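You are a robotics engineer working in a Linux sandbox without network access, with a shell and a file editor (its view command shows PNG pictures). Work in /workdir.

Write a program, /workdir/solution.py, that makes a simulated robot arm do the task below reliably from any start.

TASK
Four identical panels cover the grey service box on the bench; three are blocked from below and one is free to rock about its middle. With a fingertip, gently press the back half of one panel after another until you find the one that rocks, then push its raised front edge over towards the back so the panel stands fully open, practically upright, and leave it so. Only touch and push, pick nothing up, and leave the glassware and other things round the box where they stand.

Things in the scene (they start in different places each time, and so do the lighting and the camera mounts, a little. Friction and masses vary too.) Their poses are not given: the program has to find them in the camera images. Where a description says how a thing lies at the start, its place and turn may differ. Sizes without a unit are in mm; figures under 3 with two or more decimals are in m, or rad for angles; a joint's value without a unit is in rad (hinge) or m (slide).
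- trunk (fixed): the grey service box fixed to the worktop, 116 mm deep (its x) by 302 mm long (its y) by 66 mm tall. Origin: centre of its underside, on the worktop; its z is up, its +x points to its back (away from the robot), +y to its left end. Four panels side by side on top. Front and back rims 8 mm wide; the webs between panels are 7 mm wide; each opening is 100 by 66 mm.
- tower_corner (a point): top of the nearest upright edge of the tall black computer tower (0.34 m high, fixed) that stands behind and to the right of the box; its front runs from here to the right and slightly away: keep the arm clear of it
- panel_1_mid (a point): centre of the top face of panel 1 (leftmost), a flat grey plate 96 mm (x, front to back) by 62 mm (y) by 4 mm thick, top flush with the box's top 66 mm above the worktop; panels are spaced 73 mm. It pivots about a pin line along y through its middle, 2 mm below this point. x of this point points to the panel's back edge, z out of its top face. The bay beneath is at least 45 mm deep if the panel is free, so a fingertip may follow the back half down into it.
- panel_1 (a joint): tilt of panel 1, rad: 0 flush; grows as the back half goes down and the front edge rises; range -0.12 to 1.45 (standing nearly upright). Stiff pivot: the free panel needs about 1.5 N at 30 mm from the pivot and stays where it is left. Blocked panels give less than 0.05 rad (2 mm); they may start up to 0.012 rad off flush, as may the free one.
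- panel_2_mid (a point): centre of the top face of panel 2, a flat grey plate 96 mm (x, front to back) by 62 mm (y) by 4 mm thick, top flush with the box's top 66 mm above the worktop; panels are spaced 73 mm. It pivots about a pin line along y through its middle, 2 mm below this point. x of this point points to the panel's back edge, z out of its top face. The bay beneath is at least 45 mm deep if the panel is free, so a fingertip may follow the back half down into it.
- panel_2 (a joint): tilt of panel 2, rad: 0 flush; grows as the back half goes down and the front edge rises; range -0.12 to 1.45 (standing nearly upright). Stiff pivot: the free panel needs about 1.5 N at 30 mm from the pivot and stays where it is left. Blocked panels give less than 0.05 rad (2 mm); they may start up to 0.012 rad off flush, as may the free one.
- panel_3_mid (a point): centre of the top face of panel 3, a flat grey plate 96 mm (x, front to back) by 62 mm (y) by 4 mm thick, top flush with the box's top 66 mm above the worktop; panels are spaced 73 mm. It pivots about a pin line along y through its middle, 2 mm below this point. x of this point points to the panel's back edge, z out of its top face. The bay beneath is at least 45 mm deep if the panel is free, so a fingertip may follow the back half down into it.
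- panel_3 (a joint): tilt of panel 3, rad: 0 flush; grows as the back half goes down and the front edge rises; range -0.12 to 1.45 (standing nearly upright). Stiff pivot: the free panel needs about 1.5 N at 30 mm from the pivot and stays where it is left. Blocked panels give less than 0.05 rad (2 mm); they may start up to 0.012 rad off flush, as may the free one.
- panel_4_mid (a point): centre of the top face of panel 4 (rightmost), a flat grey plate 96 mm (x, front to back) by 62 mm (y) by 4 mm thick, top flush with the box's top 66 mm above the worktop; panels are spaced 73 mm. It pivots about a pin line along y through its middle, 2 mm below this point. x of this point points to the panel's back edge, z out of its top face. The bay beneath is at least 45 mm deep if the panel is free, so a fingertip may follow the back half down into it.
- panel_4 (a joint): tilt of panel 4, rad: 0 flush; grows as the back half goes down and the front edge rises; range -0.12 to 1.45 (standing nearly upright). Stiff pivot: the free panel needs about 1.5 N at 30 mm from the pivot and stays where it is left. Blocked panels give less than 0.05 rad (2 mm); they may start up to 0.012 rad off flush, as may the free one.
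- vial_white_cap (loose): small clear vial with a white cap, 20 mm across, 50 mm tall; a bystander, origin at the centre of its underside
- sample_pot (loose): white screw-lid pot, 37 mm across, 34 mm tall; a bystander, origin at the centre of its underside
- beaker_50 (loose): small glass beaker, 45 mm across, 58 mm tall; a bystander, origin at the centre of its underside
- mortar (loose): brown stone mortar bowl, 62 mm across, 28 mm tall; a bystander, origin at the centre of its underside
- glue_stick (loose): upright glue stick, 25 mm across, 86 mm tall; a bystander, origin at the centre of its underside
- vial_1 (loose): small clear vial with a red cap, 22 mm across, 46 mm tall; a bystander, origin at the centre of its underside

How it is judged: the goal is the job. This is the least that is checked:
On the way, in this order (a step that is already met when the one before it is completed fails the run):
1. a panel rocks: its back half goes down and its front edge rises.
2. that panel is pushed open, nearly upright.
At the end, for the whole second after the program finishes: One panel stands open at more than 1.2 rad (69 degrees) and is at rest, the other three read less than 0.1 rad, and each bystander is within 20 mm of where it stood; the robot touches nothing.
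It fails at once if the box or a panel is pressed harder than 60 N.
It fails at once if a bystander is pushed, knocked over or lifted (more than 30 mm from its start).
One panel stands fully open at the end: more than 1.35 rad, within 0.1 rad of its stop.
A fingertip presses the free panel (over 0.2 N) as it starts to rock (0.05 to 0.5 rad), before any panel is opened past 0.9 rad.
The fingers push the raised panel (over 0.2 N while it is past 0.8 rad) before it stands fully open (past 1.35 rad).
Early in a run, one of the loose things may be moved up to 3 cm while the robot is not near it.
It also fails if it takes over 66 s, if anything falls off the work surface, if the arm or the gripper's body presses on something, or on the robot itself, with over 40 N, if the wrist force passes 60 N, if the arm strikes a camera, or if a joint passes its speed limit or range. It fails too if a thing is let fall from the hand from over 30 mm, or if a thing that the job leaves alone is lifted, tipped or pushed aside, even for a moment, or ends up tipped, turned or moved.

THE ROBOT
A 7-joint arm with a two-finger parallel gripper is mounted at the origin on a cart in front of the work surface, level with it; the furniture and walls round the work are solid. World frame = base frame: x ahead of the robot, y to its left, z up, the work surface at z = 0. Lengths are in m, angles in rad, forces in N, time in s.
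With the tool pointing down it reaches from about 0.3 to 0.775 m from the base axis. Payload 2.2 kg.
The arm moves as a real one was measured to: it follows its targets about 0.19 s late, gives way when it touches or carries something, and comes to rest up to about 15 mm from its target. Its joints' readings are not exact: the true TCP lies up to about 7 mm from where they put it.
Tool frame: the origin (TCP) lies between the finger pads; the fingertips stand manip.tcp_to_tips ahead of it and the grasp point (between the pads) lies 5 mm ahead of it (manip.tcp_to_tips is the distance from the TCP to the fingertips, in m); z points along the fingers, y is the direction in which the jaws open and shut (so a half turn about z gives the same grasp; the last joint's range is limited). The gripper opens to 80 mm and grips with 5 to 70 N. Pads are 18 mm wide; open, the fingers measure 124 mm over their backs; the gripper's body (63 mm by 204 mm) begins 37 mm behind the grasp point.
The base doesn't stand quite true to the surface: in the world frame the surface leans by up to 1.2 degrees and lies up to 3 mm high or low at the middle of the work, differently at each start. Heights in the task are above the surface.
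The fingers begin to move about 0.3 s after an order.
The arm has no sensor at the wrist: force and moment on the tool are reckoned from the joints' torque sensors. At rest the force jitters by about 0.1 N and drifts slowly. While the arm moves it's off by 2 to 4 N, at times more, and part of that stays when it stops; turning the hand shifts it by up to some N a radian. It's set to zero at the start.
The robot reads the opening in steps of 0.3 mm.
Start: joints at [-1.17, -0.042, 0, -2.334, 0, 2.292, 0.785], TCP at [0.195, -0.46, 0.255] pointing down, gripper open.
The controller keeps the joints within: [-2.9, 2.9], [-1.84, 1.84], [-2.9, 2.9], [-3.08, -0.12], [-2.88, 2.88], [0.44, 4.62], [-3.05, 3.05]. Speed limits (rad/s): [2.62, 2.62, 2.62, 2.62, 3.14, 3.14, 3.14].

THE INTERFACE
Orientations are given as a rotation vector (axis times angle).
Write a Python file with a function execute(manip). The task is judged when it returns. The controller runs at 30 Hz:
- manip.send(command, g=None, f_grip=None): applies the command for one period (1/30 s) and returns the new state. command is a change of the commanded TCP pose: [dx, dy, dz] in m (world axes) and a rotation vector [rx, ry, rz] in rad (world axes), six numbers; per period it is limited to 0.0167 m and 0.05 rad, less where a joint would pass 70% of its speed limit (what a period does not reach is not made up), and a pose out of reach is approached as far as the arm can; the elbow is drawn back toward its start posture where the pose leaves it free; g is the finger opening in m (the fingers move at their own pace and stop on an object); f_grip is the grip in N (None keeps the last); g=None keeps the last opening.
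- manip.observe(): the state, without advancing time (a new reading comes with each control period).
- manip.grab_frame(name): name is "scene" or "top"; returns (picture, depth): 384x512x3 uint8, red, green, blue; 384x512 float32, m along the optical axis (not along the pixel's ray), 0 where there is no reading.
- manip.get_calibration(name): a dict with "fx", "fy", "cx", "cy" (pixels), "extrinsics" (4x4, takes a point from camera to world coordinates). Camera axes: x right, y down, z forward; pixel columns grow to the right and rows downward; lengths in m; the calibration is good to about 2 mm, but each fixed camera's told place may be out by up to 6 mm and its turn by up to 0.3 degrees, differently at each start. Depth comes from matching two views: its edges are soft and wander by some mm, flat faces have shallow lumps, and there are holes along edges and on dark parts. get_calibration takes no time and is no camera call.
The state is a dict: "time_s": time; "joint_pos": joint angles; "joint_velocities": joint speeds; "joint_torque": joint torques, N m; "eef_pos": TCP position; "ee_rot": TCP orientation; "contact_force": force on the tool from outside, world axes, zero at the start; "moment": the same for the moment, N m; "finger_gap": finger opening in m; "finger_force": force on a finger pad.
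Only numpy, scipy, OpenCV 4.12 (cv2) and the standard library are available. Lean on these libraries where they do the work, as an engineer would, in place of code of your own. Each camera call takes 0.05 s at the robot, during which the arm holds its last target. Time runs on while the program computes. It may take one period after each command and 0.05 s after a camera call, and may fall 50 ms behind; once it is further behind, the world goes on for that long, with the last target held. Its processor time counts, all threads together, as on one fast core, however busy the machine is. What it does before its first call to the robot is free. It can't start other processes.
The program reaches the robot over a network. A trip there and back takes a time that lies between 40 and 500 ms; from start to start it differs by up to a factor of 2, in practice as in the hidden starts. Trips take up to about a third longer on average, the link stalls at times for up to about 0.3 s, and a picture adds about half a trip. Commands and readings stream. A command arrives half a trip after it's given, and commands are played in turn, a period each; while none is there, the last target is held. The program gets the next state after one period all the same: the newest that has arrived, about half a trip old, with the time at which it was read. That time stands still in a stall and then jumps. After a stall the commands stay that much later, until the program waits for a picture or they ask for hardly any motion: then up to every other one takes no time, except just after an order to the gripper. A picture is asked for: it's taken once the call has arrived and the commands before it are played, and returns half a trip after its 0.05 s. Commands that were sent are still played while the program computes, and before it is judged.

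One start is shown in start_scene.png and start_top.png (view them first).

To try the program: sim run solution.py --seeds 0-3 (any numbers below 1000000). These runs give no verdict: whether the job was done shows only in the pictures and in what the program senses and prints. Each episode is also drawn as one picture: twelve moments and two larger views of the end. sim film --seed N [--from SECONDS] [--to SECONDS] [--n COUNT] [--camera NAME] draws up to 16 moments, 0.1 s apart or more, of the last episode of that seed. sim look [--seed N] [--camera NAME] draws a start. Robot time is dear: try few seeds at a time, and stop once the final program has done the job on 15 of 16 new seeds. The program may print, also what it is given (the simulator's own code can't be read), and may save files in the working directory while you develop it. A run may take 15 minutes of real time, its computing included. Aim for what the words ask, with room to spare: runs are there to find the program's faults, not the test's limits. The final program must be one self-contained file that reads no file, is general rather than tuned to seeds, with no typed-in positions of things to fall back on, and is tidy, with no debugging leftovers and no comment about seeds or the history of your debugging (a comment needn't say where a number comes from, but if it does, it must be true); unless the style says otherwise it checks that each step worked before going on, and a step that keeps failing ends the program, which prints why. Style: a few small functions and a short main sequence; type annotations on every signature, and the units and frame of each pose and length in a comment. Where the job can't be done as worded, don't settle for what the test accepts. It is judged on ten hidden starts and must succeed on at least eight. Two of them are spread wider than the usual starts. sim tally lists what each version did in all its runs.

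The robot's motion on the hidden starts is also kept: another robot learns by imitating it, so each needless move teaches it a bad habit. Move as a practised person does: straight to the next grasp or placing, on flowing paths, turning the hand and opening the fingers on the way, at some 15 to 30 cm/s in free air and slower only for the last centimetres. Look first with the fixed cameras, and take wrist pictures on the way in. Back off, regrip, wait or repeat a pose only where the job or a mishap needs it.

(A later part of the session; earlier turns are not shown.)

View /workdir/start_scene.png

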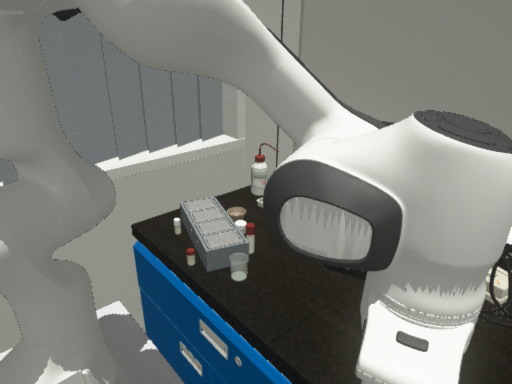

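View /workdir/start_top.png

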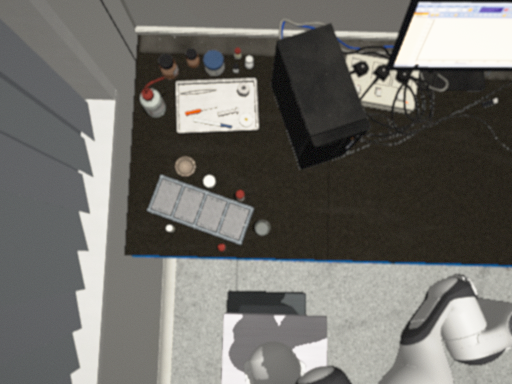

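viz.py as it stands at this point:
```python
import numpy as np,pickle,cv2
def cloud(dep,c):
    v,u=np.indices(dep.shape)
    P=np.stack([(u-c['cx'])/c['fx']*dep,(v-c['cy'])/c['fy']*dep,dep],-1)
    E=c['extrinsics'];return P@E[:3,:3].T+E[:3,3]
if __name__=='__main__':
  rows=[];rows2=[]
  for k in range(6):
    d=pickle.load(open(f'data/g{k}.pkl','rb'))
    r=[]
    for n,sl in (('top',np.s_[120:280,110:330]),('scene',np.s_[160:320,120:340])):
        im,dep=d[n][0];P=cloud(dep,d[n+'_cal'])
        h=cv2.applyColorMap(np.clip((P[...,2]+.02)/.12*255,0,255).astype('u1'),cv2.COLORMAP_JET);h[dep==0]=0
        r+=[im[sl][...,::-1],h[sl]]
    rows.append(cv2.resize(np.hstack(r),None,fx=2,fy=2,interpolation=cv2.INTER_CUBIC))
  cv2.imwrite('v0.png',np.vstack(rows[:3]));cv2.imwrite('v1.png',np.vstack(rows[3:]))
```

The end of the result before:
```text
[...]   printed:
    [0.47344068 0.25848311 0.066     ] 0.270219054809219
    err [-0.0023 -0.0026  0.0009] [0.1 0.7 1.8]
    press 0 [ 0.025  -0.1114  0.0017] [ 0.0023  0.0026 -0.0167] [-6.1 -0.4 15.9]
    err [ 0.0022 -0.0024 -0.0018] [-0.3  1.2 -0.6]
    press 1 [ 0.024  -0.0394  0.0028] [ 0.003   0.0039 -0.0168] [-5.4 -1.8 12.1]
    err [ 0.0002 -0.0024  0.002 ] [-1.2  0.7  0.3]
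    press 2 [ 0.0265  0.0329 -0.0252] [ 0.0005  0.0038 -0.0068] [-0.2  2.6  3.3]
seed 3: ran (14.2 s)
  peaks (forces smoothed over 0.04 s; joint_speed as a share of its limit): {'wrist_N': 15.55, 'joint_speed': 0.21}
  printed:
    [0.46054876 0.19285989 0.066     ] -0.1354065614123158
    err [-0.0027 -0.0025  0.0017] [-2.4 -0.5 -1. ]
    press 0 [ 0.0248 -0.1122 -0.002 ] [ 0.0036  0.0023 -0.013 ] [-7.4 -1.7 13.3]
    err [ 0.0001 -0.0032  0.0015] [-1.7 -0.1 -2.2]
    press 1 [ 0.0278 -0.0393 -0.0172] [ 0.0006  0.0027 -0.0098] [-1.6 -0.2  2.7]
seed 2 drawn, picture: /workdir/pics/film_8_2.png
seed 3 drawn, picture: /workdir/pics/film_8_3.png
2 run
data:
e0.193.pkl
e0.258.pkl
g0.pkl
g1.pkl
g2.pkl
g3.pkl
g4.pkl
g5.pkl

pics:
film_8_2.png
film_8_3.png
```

```bash
cd /workdir; cat > pl.py <<'E'
import pickle,numpy as np,cv2,sys
try:
    import matplotlib;matplotlib.use('Agg');import matplotlib.pyplot as plt
except Exception as e: print(e);plt=None
rows=[]
for f in ('data/e0.258.pkl','data/e0.193.pkl'):
    D=pickle.load(open(f,'rb'))
    r=[cv2.resize(p[2][0][130:290,130:330,::-1],None,fx=3,fy=3,interpolation=cv2.INTER_CUBIC) for p in D['pics'] if p[1]=='scene']
    rows.append(np.hstack([r[1],r[2],r[-2]]))
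    r=[cv2.resize(p[2][0][120:280,110:310,::-1],None,fx=3,fy=3,interpolation=cv2.INTER_CUBIC) for p in D['pics'] if p[1]=='top']
    rows.append(np.hstack([r[1],r[-2],r[-1]]))
cv2.imwrite('v0.png',np.vstack(rows))
D=pickle.load(open('data/e0.258.pkl','rb'))
for i,(tag,p,R,s) in enumerate(D['log']):
    if i%3==0: print(tag,round(s['time_s'],2),(p*1e3).round(1),((s['eef_pos']-p)*1e3).round(1),s['contact_force'].round(1))
E
python3 pl.py
```

View /workdir/v0.png

View /workdir/pics/film_8_2.png

```text
No module named 'matplotlib'
go 0.41 [ 195.4 -460.7  255.6] [-0. -0. -0.] [-0.1 -0.  -0. ]
go 0.53 [ 195.8 -460.2  255.7] [-0.4 -0.5 -0.1] [ 0.1 -0.1  0.1]
go 0.62 [ 197.4 -458.1  256. ] [-2.1 -2.6 -0.4] [ 0.1 -0.  -0.1]
go 0.73 [ 201.  -453.5  256.6] [-5.6 -7.1 -1. ] [-0.1 -0.2 -0.1]
go 0.83 [ 207.1 -445.8  257.6] [-11.  -14.6  -2. ] [-0.6 -0.6  0. ]
go 0.93 [ 216.  -434.4  258.9] [-17.4 -24.9  -3.3] [-1.4 -1.  -0.3]
go 1.02 [ 227.7 -419.2  260.5] [-24.5 -37.7  -5. ] [-1.1 -1.3  0.8]
go 1.12 [ 242.1 -400.   262. ] [-31.2 -50.9  -6.7] [-1.5 -2.9  1. ]
go 1.23 [ 259.1 -376.8  263.3] [-36.5 -62.5  -7.6] [-1.6 -0.9  1.3]
go 1.33 [ 278.3 -350.1  263.9] [-41.8 -74.1  -7.2] [-0.9 -1.4 -0.3]
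go 1.43 [ 299.1 -319.9  263.5] [-46.1 -84.7  -5.4] [ 0.3 -2.4 -0.8]
go 1.51 [ 321.1 -286.9  261.7] [ -53.9 -100.    -2.6] [-0.7 -2.2 -0.8]
go 1.63 [ 343.7 -251.5  258.4] [ -50.2 -100.3    1.9] [-1.3 -2.3 -0.2]
go 1.73 [ 366.3 -214.3  253.1] [ -52.5 -107.8    7.1] [-0.7 -1.2 -1.4]
go 1.83 [ 388.3 -176.   246. ] [ -50.6 -107.3   12.9] [ 0.4 -1.6 -1.2]
go 1.93 [ 409.4 -137.2  236.9] [ -50.3 -107.8   19.4] [-0.1  0.2 -0.1]
go 2.03 [429.1 -98.6 225.9] [ -49.  -107.2   26.2] [ 1.1 -0.6 -0.3]
go 2.13 [447.2 -61.  213.5] [ -48.  -105.1   33.7] [-0.2 -0.2  0.1]
go 2.23 [463.4 -24.9 199.9] [ -47.9 -104.9   41.2] [-0.5 -0.2  0.9]
go 2.33 [477.6   9.  185.7] [-46.8 -99.2  45.4] [-0.4  1.   1.4]
go 2.43 [489.9  40.1 171.3] [-45.3 -90.9  47.1] [-0.7  0.3 -0.7]
go 2.53 [500.2  68.1 157.4] [-43.  -85.7  49. ] [-0.3  1.5 -1.1]
go 2.63 [508.7  92.4 144.5] [-39.1 -78.7  49.3] [ 0.9 -0.5  0.3]
go 2.73 [515.4 113.  133.1] [-34.2 -70.   47.5] [1.5 0.5 0.4]
go 2.83 [520.6 129.5 123.5] [-29.3 -59.1  43.6] [-1.2  1.3 -0.5]
go 2.92 [524.4 142.2 115.9] [-26.  -51.2  40.2] [ 0.3  1.5 -0.8]
go 3.03 [527.  151.1 110.4] [-20.3 -36.3  31.2] [-0.2  0.3 -0.3]
go 3.12 [528.6 156.6 107. ] [-16.7 -27.3  24.6] [-0.3  0.9 -0.4]
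go 3.23 [529.4 159.5 105.2] [-12.6 -17.   16.6] [-0.2  0.5  0.5]
go 3.33 [529.6 160.4 104.6] [-9.6 -9.5 10.5] [0.3 0.7 0.7]
hold 3.43 [529.7 160.4 104.6] [-7.3 -4.2  6.1] [0.7 0.8 0.3]
hold 3.53 [529.7 160.4 104.6] [-5.6 -1.7  3.7] [0.5 0.1 0.6]
hold 3.62 [529.7 160.4 104.6] [-4.5 -1.3  2.9] [0.4 0.1 1.2]
hold 3.73 [529.7 160.4 104.6] [-3.7 -1.7  2.6] [-0.2  0.4  1.4]
hold 3.83 [529.7 160.4 104.6] [-3.  -2.3  2.2] [-0.5  1.   1.5]
hold 3.92 [529.7 160.4 104.6] [-2.6 -2.6  1.8] [-0.2  1.1  1.8]
hold 4.02 [529.7 160.4 104.6] [-2.4 -2.7  1.3] [-0.5  0.9  1.5]
press 4.5 [529.7 160.4 103.6] [-1.9 -2.   1. ] [0.6 1.2 2.3]
press 4.6 [529.7 160.4 100.6] [-1.8 -2.   4. ] [0.6 1.  2.4]
press 4.69 [529.7 160.4  97.6] [-1.7 -2.2  7. ] [0.7 1.  2.6]
press 4.73 [529.7 160.4  94.6] [-1.6 -2.3  9.9] [0.8 1.3 2.5]
press 4.88 [529.7 160.4  91.6] [-1.1 -2.9 12.1] [1.1 1.  2.4]
press 4.99 [529.7 160.4  88.6] [-1.1 -2.7 13.3] [0.9 1.3 2.1]
press 5.1 [529.7 160.4  85.6] [-1.4 -2.4 14.6] [1.2 1.2 1.8]
press 5.2 [529.7 160.4  82.6] [-1.4 -2.5 15.7] [0.8 1.4 2. ]
press 5.3 [529.7 160.4  79.6] [-1.4 -2.6 16.1] [0.4 1.5 1.9]
press 5.4 [529.7 160.4  76.6] [-1.6 -2.7 16.1] [-0.1  1.5  2.2]
press 5.5 [529.7 160.4  73.6] [-1.9 -2.7 15.9] [-0.5  1.4  2. ]
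press 5.6 [529.7 160.4  70.6] [-2.2 -2.6 15.8] [-0.4  1.7  1.7]
press 5.7 [529.7 160.4  67.6] [-2.4 -2.7 15.8] [-0.2  1.4  2.2]
press 5.8 [529.7 160.4  64.6] [-2.4 -2.6 16.7] [-5.4 -0.3 12.2]
rest 5.9 [529.7 160.4  64.6] [-2.4 -2.6 16.7] [-4.8 -0.  12.3]
rest 5.99 [529.7 160.4  64.6] [-2.4 -2.6 16.7] [-5.2 -0.3 14.2]
rest 6.09 [529.7 160.4  64.6] [-2.4 -2.6 16.6] [-6.1 -0.3 15.9]
rest 6.19 [529.7 160.4  64.6] [-2.4 -2.6 16.7] [-6.1 -0.4 15.9]
rest 6.29 [529.7 160.4  64.6] [-2.3 -2.6 16.7] [-6.1 -0.4 15.9]
up 6.89 [529.7 160.4  66. ] [-2.3 -2.6 15.3] [-5.8 -0.5 15.8]
up 6.97 [529.7 160.4  73. ] [-2.3 -2.6  8.3] [-6.  -0.6 15.6]
up 7.08 [529.7 160.4  84.6] [-2.3 -2.6 -3.3] [-5.6 -0.3 13.8]
up 7.17 [529.7 160.4  96.2] [ -2.2  -2.6 -14.7] [-4.4  0.1  9. ]
up 7.28 [529.7 160.4 103.2] [ -1.8  -2.4 -21.3] [-1.3  1.2  1.7]
up 7.38 [529.7 160.4 104.6] [  0.3  -1.5 -20. ] [-0.8  1.9  0. ]
go 7.49 [529.3 161.6 104.6] [  3.4  -1.6 -13.7] [-1.3  2.1 -0.4]
go 7.59 [527.6 167.7 104.6] [ 6.9 -7.3 -7.7] [-1.1  1.5  0.1]
go 7.69 [524.3 179.8 104.6] [ 11.  -18.8  -4.1] [-1.3  0.8 -0.7]
go 7.79 [519.9 195.6 104.6] [ 14.9 -32.2  -3.1] [-0.6  0.6 -1. ]
go 7.88 [515.5 211.4 104.6] [ 17.6 -42.8  -3.1] [-0.2 -0.5 -0.6]
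go 7.99 [512.2 223.5 104.6] [ 16.6 -41.7  -3.1] [ 0.1 -0.7  0.1]
go 8.09 [510.5 229.7 104.6] [ 12.7 -32.2  -3.1] [-0.2  1.   0.9]
go 8.18 [510.2 230.8 104.6] [  7.6 -18.6  -2.8] [-0.7  0.9 -0. ]
hold 8.29 [510.2 230.8 104.6] [ 2.6 -5.2 -2.2] [-0.9  1.8 -0.4]
hold 8.38 [510.2 230.8 104.6] [ 0.6  0.5 -1.8] [-0.9  1.5 -0.4]
hold 8.49 [510.2 230.8 104.6] [ 0.4  1.7 -1.6] [ 0.2  0.8 -0.5]
hold 8.58 [510.2 230.8 104.6] [ 1.2 -0.1 -1.6] [-0.6  1.2 -1. ]
hold 8.68 [510.2 230.8 104.6] [ 1.9 -1.8 -1.7] [-0.4  1.2 -0.4]
hold 8.78 [510.2 230.8 104.6] [ 2.2 -2.5 -1.7] [-0.4  1.1 -0.6]
hold 8.89 [510.2 230.8 104.6] [ 2.2 -2.4 -1.8] [-0.3  1.2 -0.6]
press 8.99 [510.2 230.8 101.6] [ 2.  -2.   1.2] [-0.2  1.2 -0.5]
press 9.09 [510.2 230.8  98.6] [ 1.9 -1.7  4.1] [-0.2  0.9 -0.5]
press 9.19 [510.2 230.8  95.6] [ 1.8 -1.7  7.1] [-0.2  0.8 -0.6]
press 9.28 [510.2 230.8  92.6] [ 1.8 -1.8  9.9] [ 0.2  0.8 -0.5]
press 9.39 [510.2 230.8  89.6] [ 1.3 -2.1 11.4] [-0.  1.  0.]
press 9.47 [510.2 230.8  86.6] [ 0.5 -2.4 12.5] [-0.2  0.8  0.5]
press 9.58 [510.2 230.8  83.6] [-0.7 -2.9 12.3] [-0.6  0.8  0.7]
press 9.62 [510.2 230.8  80.6] [-1.1 -3.1 14.3] [-0.7  1.   1. ]
press 9.78 [510.2 230.8  77.6] [-2.7 -3.8 12.5] [-0.6  1.4  1.1]
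press 9.89 [510.2 230.8  74.6] [-3.1 -3.9 13.1] [-0.7  1.3  0.4]
press 9.98 [510.2 230.8  71.6] [-3.2 -4.  14.6] [-0.7  0.9  0.5]
press 10.09 [510.2 230.8  68.6] [-3.1 -3.9 15.4] [-0.3  1.1  0.3]
press 10.18 [510.2 230.8  65.6] [-3.  -3.9 16.8] [-5.2 -1.4  9.7]
rest 10.28 [510.2 230.8  65.6] [-3.  -3.9 16.9] [-4.6 -1.   8.2]
rest 10.39 [510.2 230.8  65.6] [-3.  -3.9 16.8] [-4.8 -1.2  9.3]
rest 10.49 [510.2 230.8  65.6] [-3.  -3.9 16.8] [-5.3 -1.7 10.1]
rest 10.59 [510.2 230.8  65.6] [-3.  -3.9 16.8] [-5.4 -1.8 11.2]
rest 10.69 [510.2 230.8  65.6] [-3.  -3.9 16.8] [-5.4 -1.8 12.1]
up 11.23 [510.2 230.8  67. ] [-3.1 -3.9 15.3] [-6.2 -2.2 13.4]
up 11.33 [510.2 230.8  73.8] [-3.1 -3.9  8.6] [-6.1 -2.1 13.3]
up 11.42 [510.2 230.8  85.1] [-3.  -3.9 -2.7] [-5.7 -2.1 12. ]
up 11.52 [510.2 230.8  96.4] [ -3.   -3.8 -13.9] [-5.  -1.9  7.3]
up 11.62 [510.2 230.8 103.2] [ -2.4  -3.5 -20.1] [-0.5  0.8 -0.8]
up 11.73 [510.2 230.8 104.6] [  0.3  -2.1 -18.4] [-0.3  0.4 -1.5]
go 11.82 [509.9 231.9 104.6] [  3.3  -1.9 -13.2] [ 0.3  0.6 -0.5]
go 11.93 [508.2 238.1 104.6] [ 6.5 -7.4 -7.7] [-0.1  0.7 -0. ]
go 12.03 [504.8 250.1 104.6] [ 10.4 -18.8  -4.1] [ 0.9  0.3 -0.1]
go 12.13 [500.4 266.  104.6] [ 13.9 -32.2  -3.2] [ 0.7  0.1 -0.6]
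go 12.22 [496.  281.8 104.6] [ 15.8 -42.5  -3.1] [ 1.1 -0.5 -0.6]
go 12.32 [492.7 293.9 104.6] [ 14.8 -43.7  -2.4] [ 0.8 -0.9 -0.5]
go 12.43 [491.  300.  104.6] [ 10.6 -33.9  -0.5] [-0.2 -0.2 -0.5]
go 12.53 [490.7 301.1 104.6] [  5.4 -19.9   1.6] [-0.2  0.7 -0.2]
hold 12.62 [490.7 301.1 104.6] [ 1.5 -8.9  2.9] [-1.2  1.  -0.1]
hold 12.73 [490.7 301.1 104.6] [-0.8 -2.1  3.3] [-0.6  0.5  0.2]
hold 12.82 [490.7 301.1 104.6] [-0.9 -1.1  2.9] [-0.9  0.1  0.4]
hold 12.92 [490.7 301.1 104.6] [-0.5 -1.6  2.4] [-1.   0.1  0.4]
hold 13.03 [490.7 301.1 104.6] [-0.1 -2.1  2. ] [-0.9  0.5  0.6]
hold 13.12 [490.7 301.1 104.6] [ 0.1 -2.3  1.9] [-0.9  0.7  0.4]
hold 13.23 [490.7 301.1 104.6] [ 0.2 -2.4  2. ] [-1.2  0.7  0.3]
press 13.33 [490.7 301.1 101.6] [ 0.3 -2.5  5. ] [-1.2  0.5  0.5]
press 13.43 [490.7 301.1  98.6] [ 0.3 -2.6  8. ] [-1.1  0.5  0.5]
press 13.52 [490.7 301.1  95.6] [ 0.3 -2.8 10.5] [-1.2  0.6  0.7]
press 13.62 [490.7 301.1  92.6] [-0.2 -3.3 11.8] [-0.5  1.2  0.7]
press 13.73 [490.7 301.1  89.6] [-0.8 -3.9 11.8] [-0.2  1.4  0.4]
press 13.82 [490.7 301.1  86.6] [-1.2 -4.3 12.1] [0.6 0.9 0.1]
press 13.93 [490.7 301.1  83.6] [-1.6 -4.7 11.8] [ 0.8  1.1 -0.2]
press 14.03 [490.7 301.1  80.6] [-1.9 -4.9 12.2] [-0.1  1.3 -0.2]
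press 14.12 [490.7 301.1  77.6] [-2.3 -5.  12.4] [ 0.2  1.6 -0.3]
press 14.21 [490.7 301.1  74.6] [-2.6 -5.1 13.1] [0.5 1.6 0.1]
press 14.33 [490.7 301.1  71.6] [-2.6 -5.1 12.7] [0.1 1.9 1.8]
press 14.43 [490.7 301.1  68.6] [-2.5 -5.  13.8] [-0.6  1.4  2.5]
press 14.53 [490.7 301.1  65.6] [-2.5 -5.  15.5] [-0.6  1.3  3. ]
press 14.63 [490.7 301.1  62.6] [-2.5 -5.  16.9] [-0.4  1.4  3.9]
press 14.73 [490.7 301.1  59.6] [-2.8 -5.  17.8] [-0.7  1.2  3.9]
press 14.83 [490.7 301.1  56.6] [-2.9 -5.  18.4] [-1.1  1.1  3.7]
press 14.92 [490.7 301.1  53.6] [-2.7 -4.8 19.4] [-0.7  1.3  3.7]
press 15.03 [490.7 301.1  50.6] [-2.1 -4.5 19.4] [-0.7  1.8  3.4]
press 15.13 [490.7 301.1  47.6] [-1.5 -4.2 19. ] [-1.1  2.1  3.4]
rest 15.22 [490.7 301.1  47.6] [-1.1 -4.1 15.8] [-0.7  2.1  3.1]
rest 15.33 [490.7 301.1  47.6] [-0.9 -4.  12. ] [-0.3  2.5  2.6]
rest 15.42 [490.7 301.1  47.6] [-0.8 -3.9  9.5] [0.5 2.3 2.7]
rest 15.53 [490.7 301.1  47.6] [-0.6 -3.9  7.5] [0.1 2.6 3.2]
rest 15.62 [490.7 301.1  47.6] [-0.5 -3.8  6.8] [-0.2  2.6  3.3]
up 16.1 [490.7 301.1  50.5] [-0.4 -3.8  3.8] [-0.2  2.6  3. ]
up 16.21 [490.7 301.1  64.8] [ -0.4  -3.8 -10.5] [-0.1  2.5  3. ]
up 16.31 [490.7 301.1  88.6] [ -0.2  -3.7 -34.1] [-0.5  2.5  1.9]
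up 16.4 [490.7 301.1 112.4] [  0.5  -3.1 -57.1] [-0.7  2.2 -0.2]
up 16.5 [490.7 301.1 126.7] [  3.   -1.6 -64.9] [ 0.3  2.  -1.9]
up 16.61 [490.7 301.1 129.6] [  5.8  -0.2 -50.1] [-1.3  2.4 -1.7]
hold 16.72 [490.7 301.1 129.6] [  8.2   1.  -25.8] [-0.   0.8 -1. ]
hold 16.79 [490.7 301.1 129.6] [  9.3   1.7 -11. ] [-0.5  0.4 -0.2]
hold 16.79 [490.7 301.1 129.6] [  9.3   1.7 -11. ] [-0.5  0.4 -0.2]
hold 17.01 [490.7 301.1 129.6] [9.1 2.4 2.7] [-0.2  1.1 -0.7]
hold 17.09 [490.7 301.1 129.6] [7.7 1.5 1.3] [-0.6  0.9 -0.4]
```

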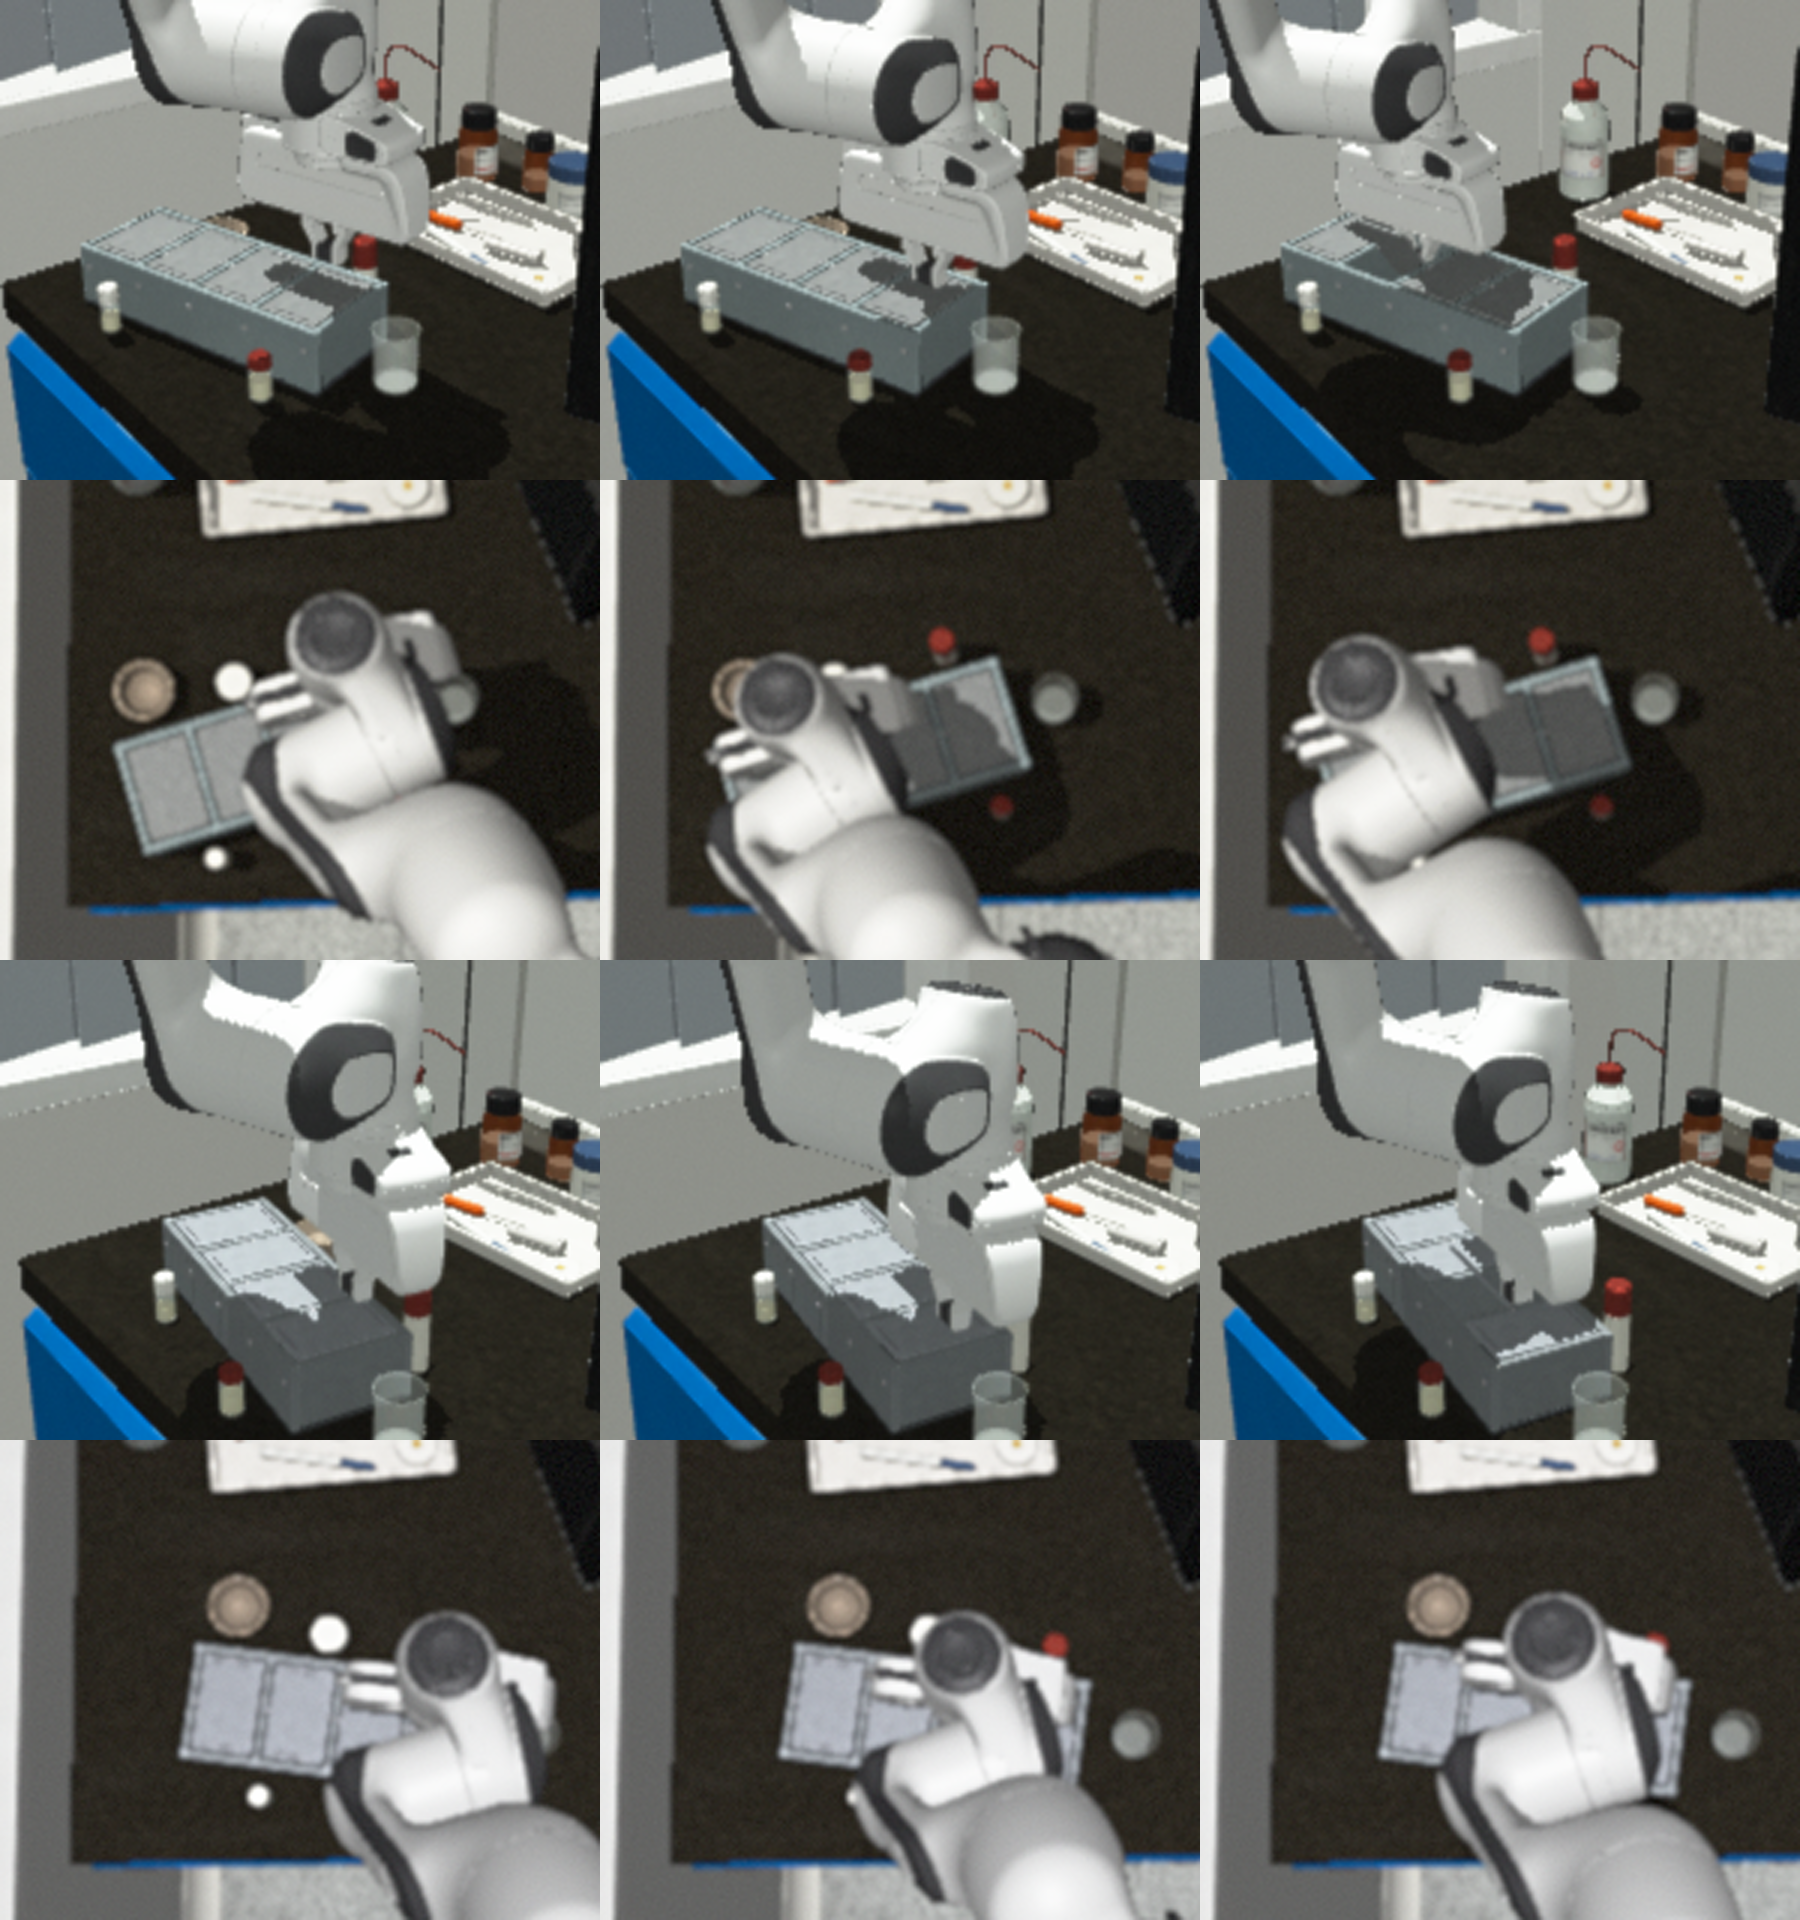

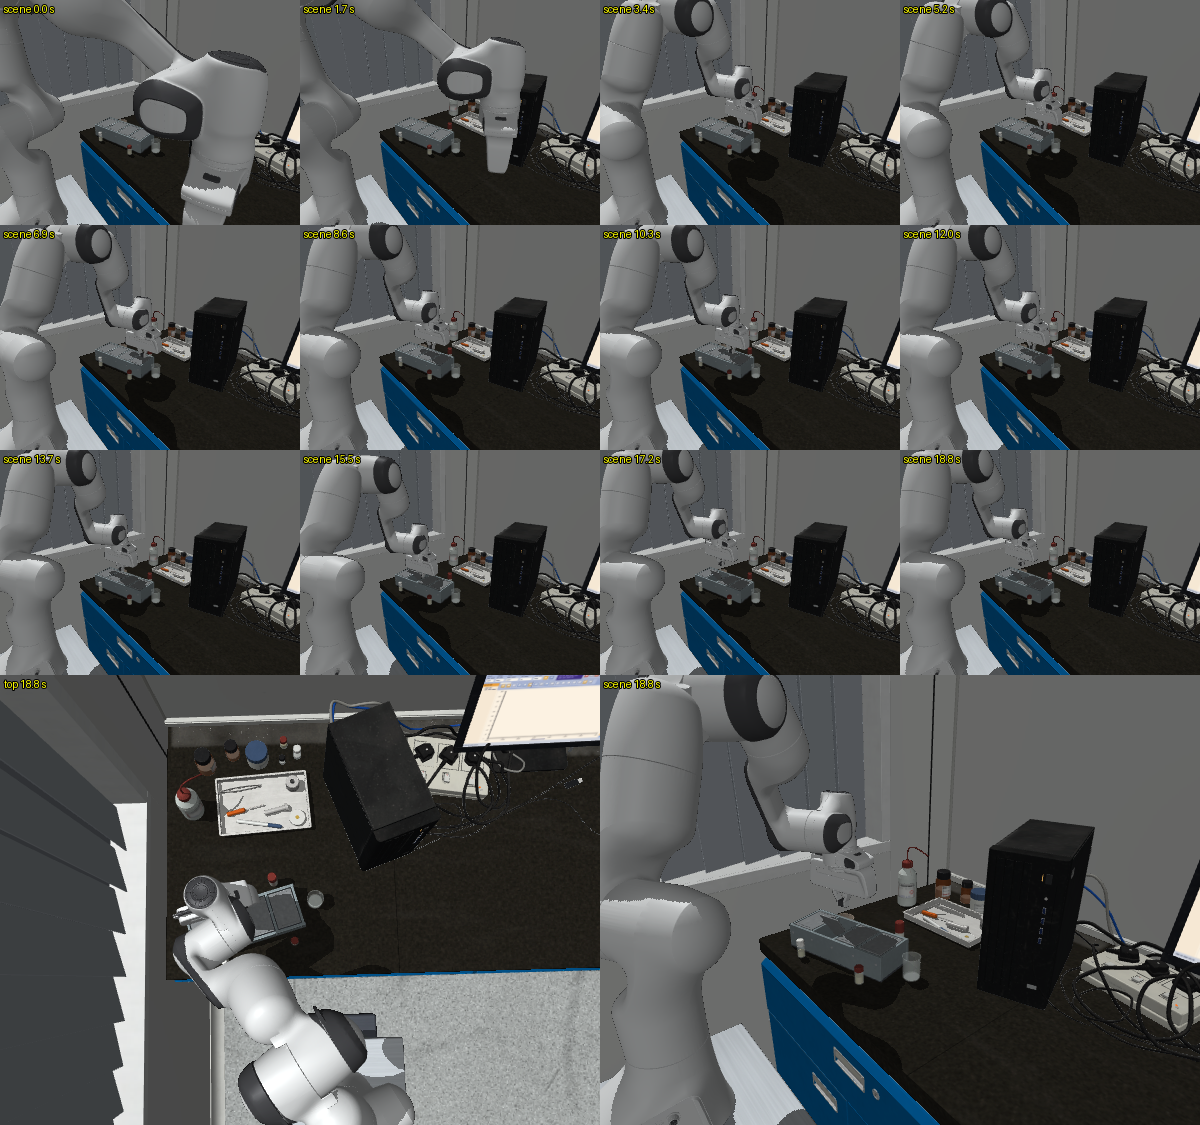

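```bash
cd /workdir; cat > an2.py <<'E'
import pickle,numpy as np,cv2
from viz import cloud
from scipy.spatial.transform import Rotation as Rot
from scipy import ndimage as ni
def proj(P,c):
    E=c['extrinsics'];q=(P-E[:3,3])@E[:3,:3];return np.stack([q[...,0]/q[...,2]*c['fx']+c['cx'],q[...,1]/q[...,2]*c['fy']+c['cy']],-1)
def rect(im,c,o,R,hx,hy,st=.001):
    x,y=np.meshgrid(np.arange(hx,-hx,-st),np.arange(hy,-hy,-st),indexing='ij')
    uv=proj(o+R.apply(np.stack([x,y,0*x],-1).reshape(-1,3)).reshape(*x.shape,3),c).astype('f4')
    return cv2.remap(im,uv[...,0],uv[...,1],cv2.INTER_CUBIC)
if __name__=='__main__':
  T=[];S=[]
  for f in ('data/e0.258.pkl','data/e0.193.pkl'):
    D=pickle.load(open(f,'rb'));c=D['cal']['top']
    im,dep=D['pics'][0][2];P=cloud(dep,c);bc,a=D['box']
    q=Rot.from_euler('z',-a).apply(P[dep>0]-bc);zt=np.median(q[(abs(q[:,0])<.045)&(abs(q[:,1])<.135),2])+.066;print('top',zt)
    V=[np.zeros((400,300,3),'u1') for _ in range(3)]
    for tag,n,(im,dep),s in D['pics'][2:]:
        R=Rot.from_rotvec(s['ee_rot']);P=cloud(dep,D['cal'][n]);q=R.inv().apply(P[dep>0]-s['eef_pos'])
        if n=='top':
            m=(np.hypot(q[:,0],q[:,1])<.025)&(q[:,2]<-.2)
            h=-np.median(q[m,2]);print(tag,m.sum(),h,q[m,2].std(),'tilt',R.apply([0,0,1]).round(3),'cap-top',s['eef_pos'][2]+h-zt)
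            T.append(rect(im,c,s['eef_pos']+R.apply([0,0,-h]),R*Rot.from_euler('x',np.pi),.07,.07,.0005))
        m=(abs(q[:,0])<.149)&(abs(q[:,1])<.149)&(q[:,2]<-.02)&(q[:,2]>-.37);q=q[m]*1000
        col=(255,255,0) if n=='top' else (0,0,255)
        V[0][(q[:,2]+380).astype(int),(q[:,0]+150).astype(int)]=col
        V[1][(q[:,2]+380).astype(int),(q[:,1]+150).astype(int)]=col
        q=q[q[:,2]>-165];V[2][(150-q[:,0]).astype(int),(q[:,1]+150).astype(int)]=col
    cv2.rectangle(V[2],(48,118),(252,182),(0,255,0))
    S.append(np.hstack(V))
  cv2.imwrite('v0.png',np.vstack([np.hstack(T[:4]),np.hstack(T[-4:])]))
  cv2.imwrite('v1.png',cv2.resize(np.vstack(S),None,fx=1.6,fy=1.6))
  B=[]
  for k in range(6):
    d=pickle.load(open(f'data/g{k}.pkl','rb'));im,dep=d['top'][0];P=cloud(dep,d['top_cal'])
    m=((P[...,2]>.045)&(P[...,2]<.1)&(dep>0)&(im.mean(2)>80)).astype('u1')
    m=cv2.morphologyEx(cv2.morphologyEx(m,cv2.MORPH_CLOSE,np.ones((3,3))),cv2.MORPH_OPEN,np.ones((11,11)))
    N,L,st,_=cv2.connectedComponentsWithStats(m);i=1+np.argmax(st[1:,4])
    q=P[(L==i)&(dep>0)];c,(w,h),a=cv2.minAreaRect(q[:,:2].astype('f4'))
    if w>h:a-=90
    a=np.radians((a+90)%180-90)
    r=rect(im,d['top_cal'],np.array([*c,np.median(q[:,2])]),Rot.from_euler('z',a),.08,.175,.0005)
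    for x in(-58,58):
        for y in(-151,151):cv2.circle(r,(350+2*y,160+2*x),2,(0,0,255),-1)
    B.append(r)
  cv2.imwrite('v2.png',np.hstack([np.vstack(B[:3]),np.vstack(B[3:])]))
E
python3 an2.py
```

View /workdir/v0.png

View /workdir/v1.png

View /workdir/v2.png

```text
top 0.06561001339876515
hover 309 0.28181383462008835 0.003759880962644902 tilt [-0.006 -0.013 -1.   ] cap-top 0.32104130371368356
press0 295 0.2807963376017102 0.003990893520917615 tilt [-0.005 -0.014 -1.   ] cap-top 0.29647683001644604
press1 316 0.28223566965436486 0.003308105263015554 tilt [-0.005 -0.011 -1.   ] cap-top 0.29895074631537377
press2 294 0.28139641558194406 0.0031063519705856924 tilt [-0.003 -0.007 -1.   ] cap-top 0.27011250633356065
end 325 0.2817956742494462 0.00400481433356885 tilt [ 0.016  0.    -1.   ] cap-top 0.3454897062975424
top 0.06324699337126471
hover 315 0.28270643444435095 0.005261320230793118 tilt [-0.008 -0.011 -1.   ] cap-top 0.32525852809268063
press0 299 0.2816085023565213 0.005404988371485588 tilt [-0.006 -0.014 -1.   ] cap-top 0.2960226752390291
press1 294 0.27951220311913094 0.004079100865631567 tilt [-0.001 -0.006 -1.   ] cap-top 0.27698723951540516
end 332 0.2780493054430967 0.004607124775607859 tilt [ 0.016 -0.005 -1.   ] cap-top 0.34320664745840246
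```

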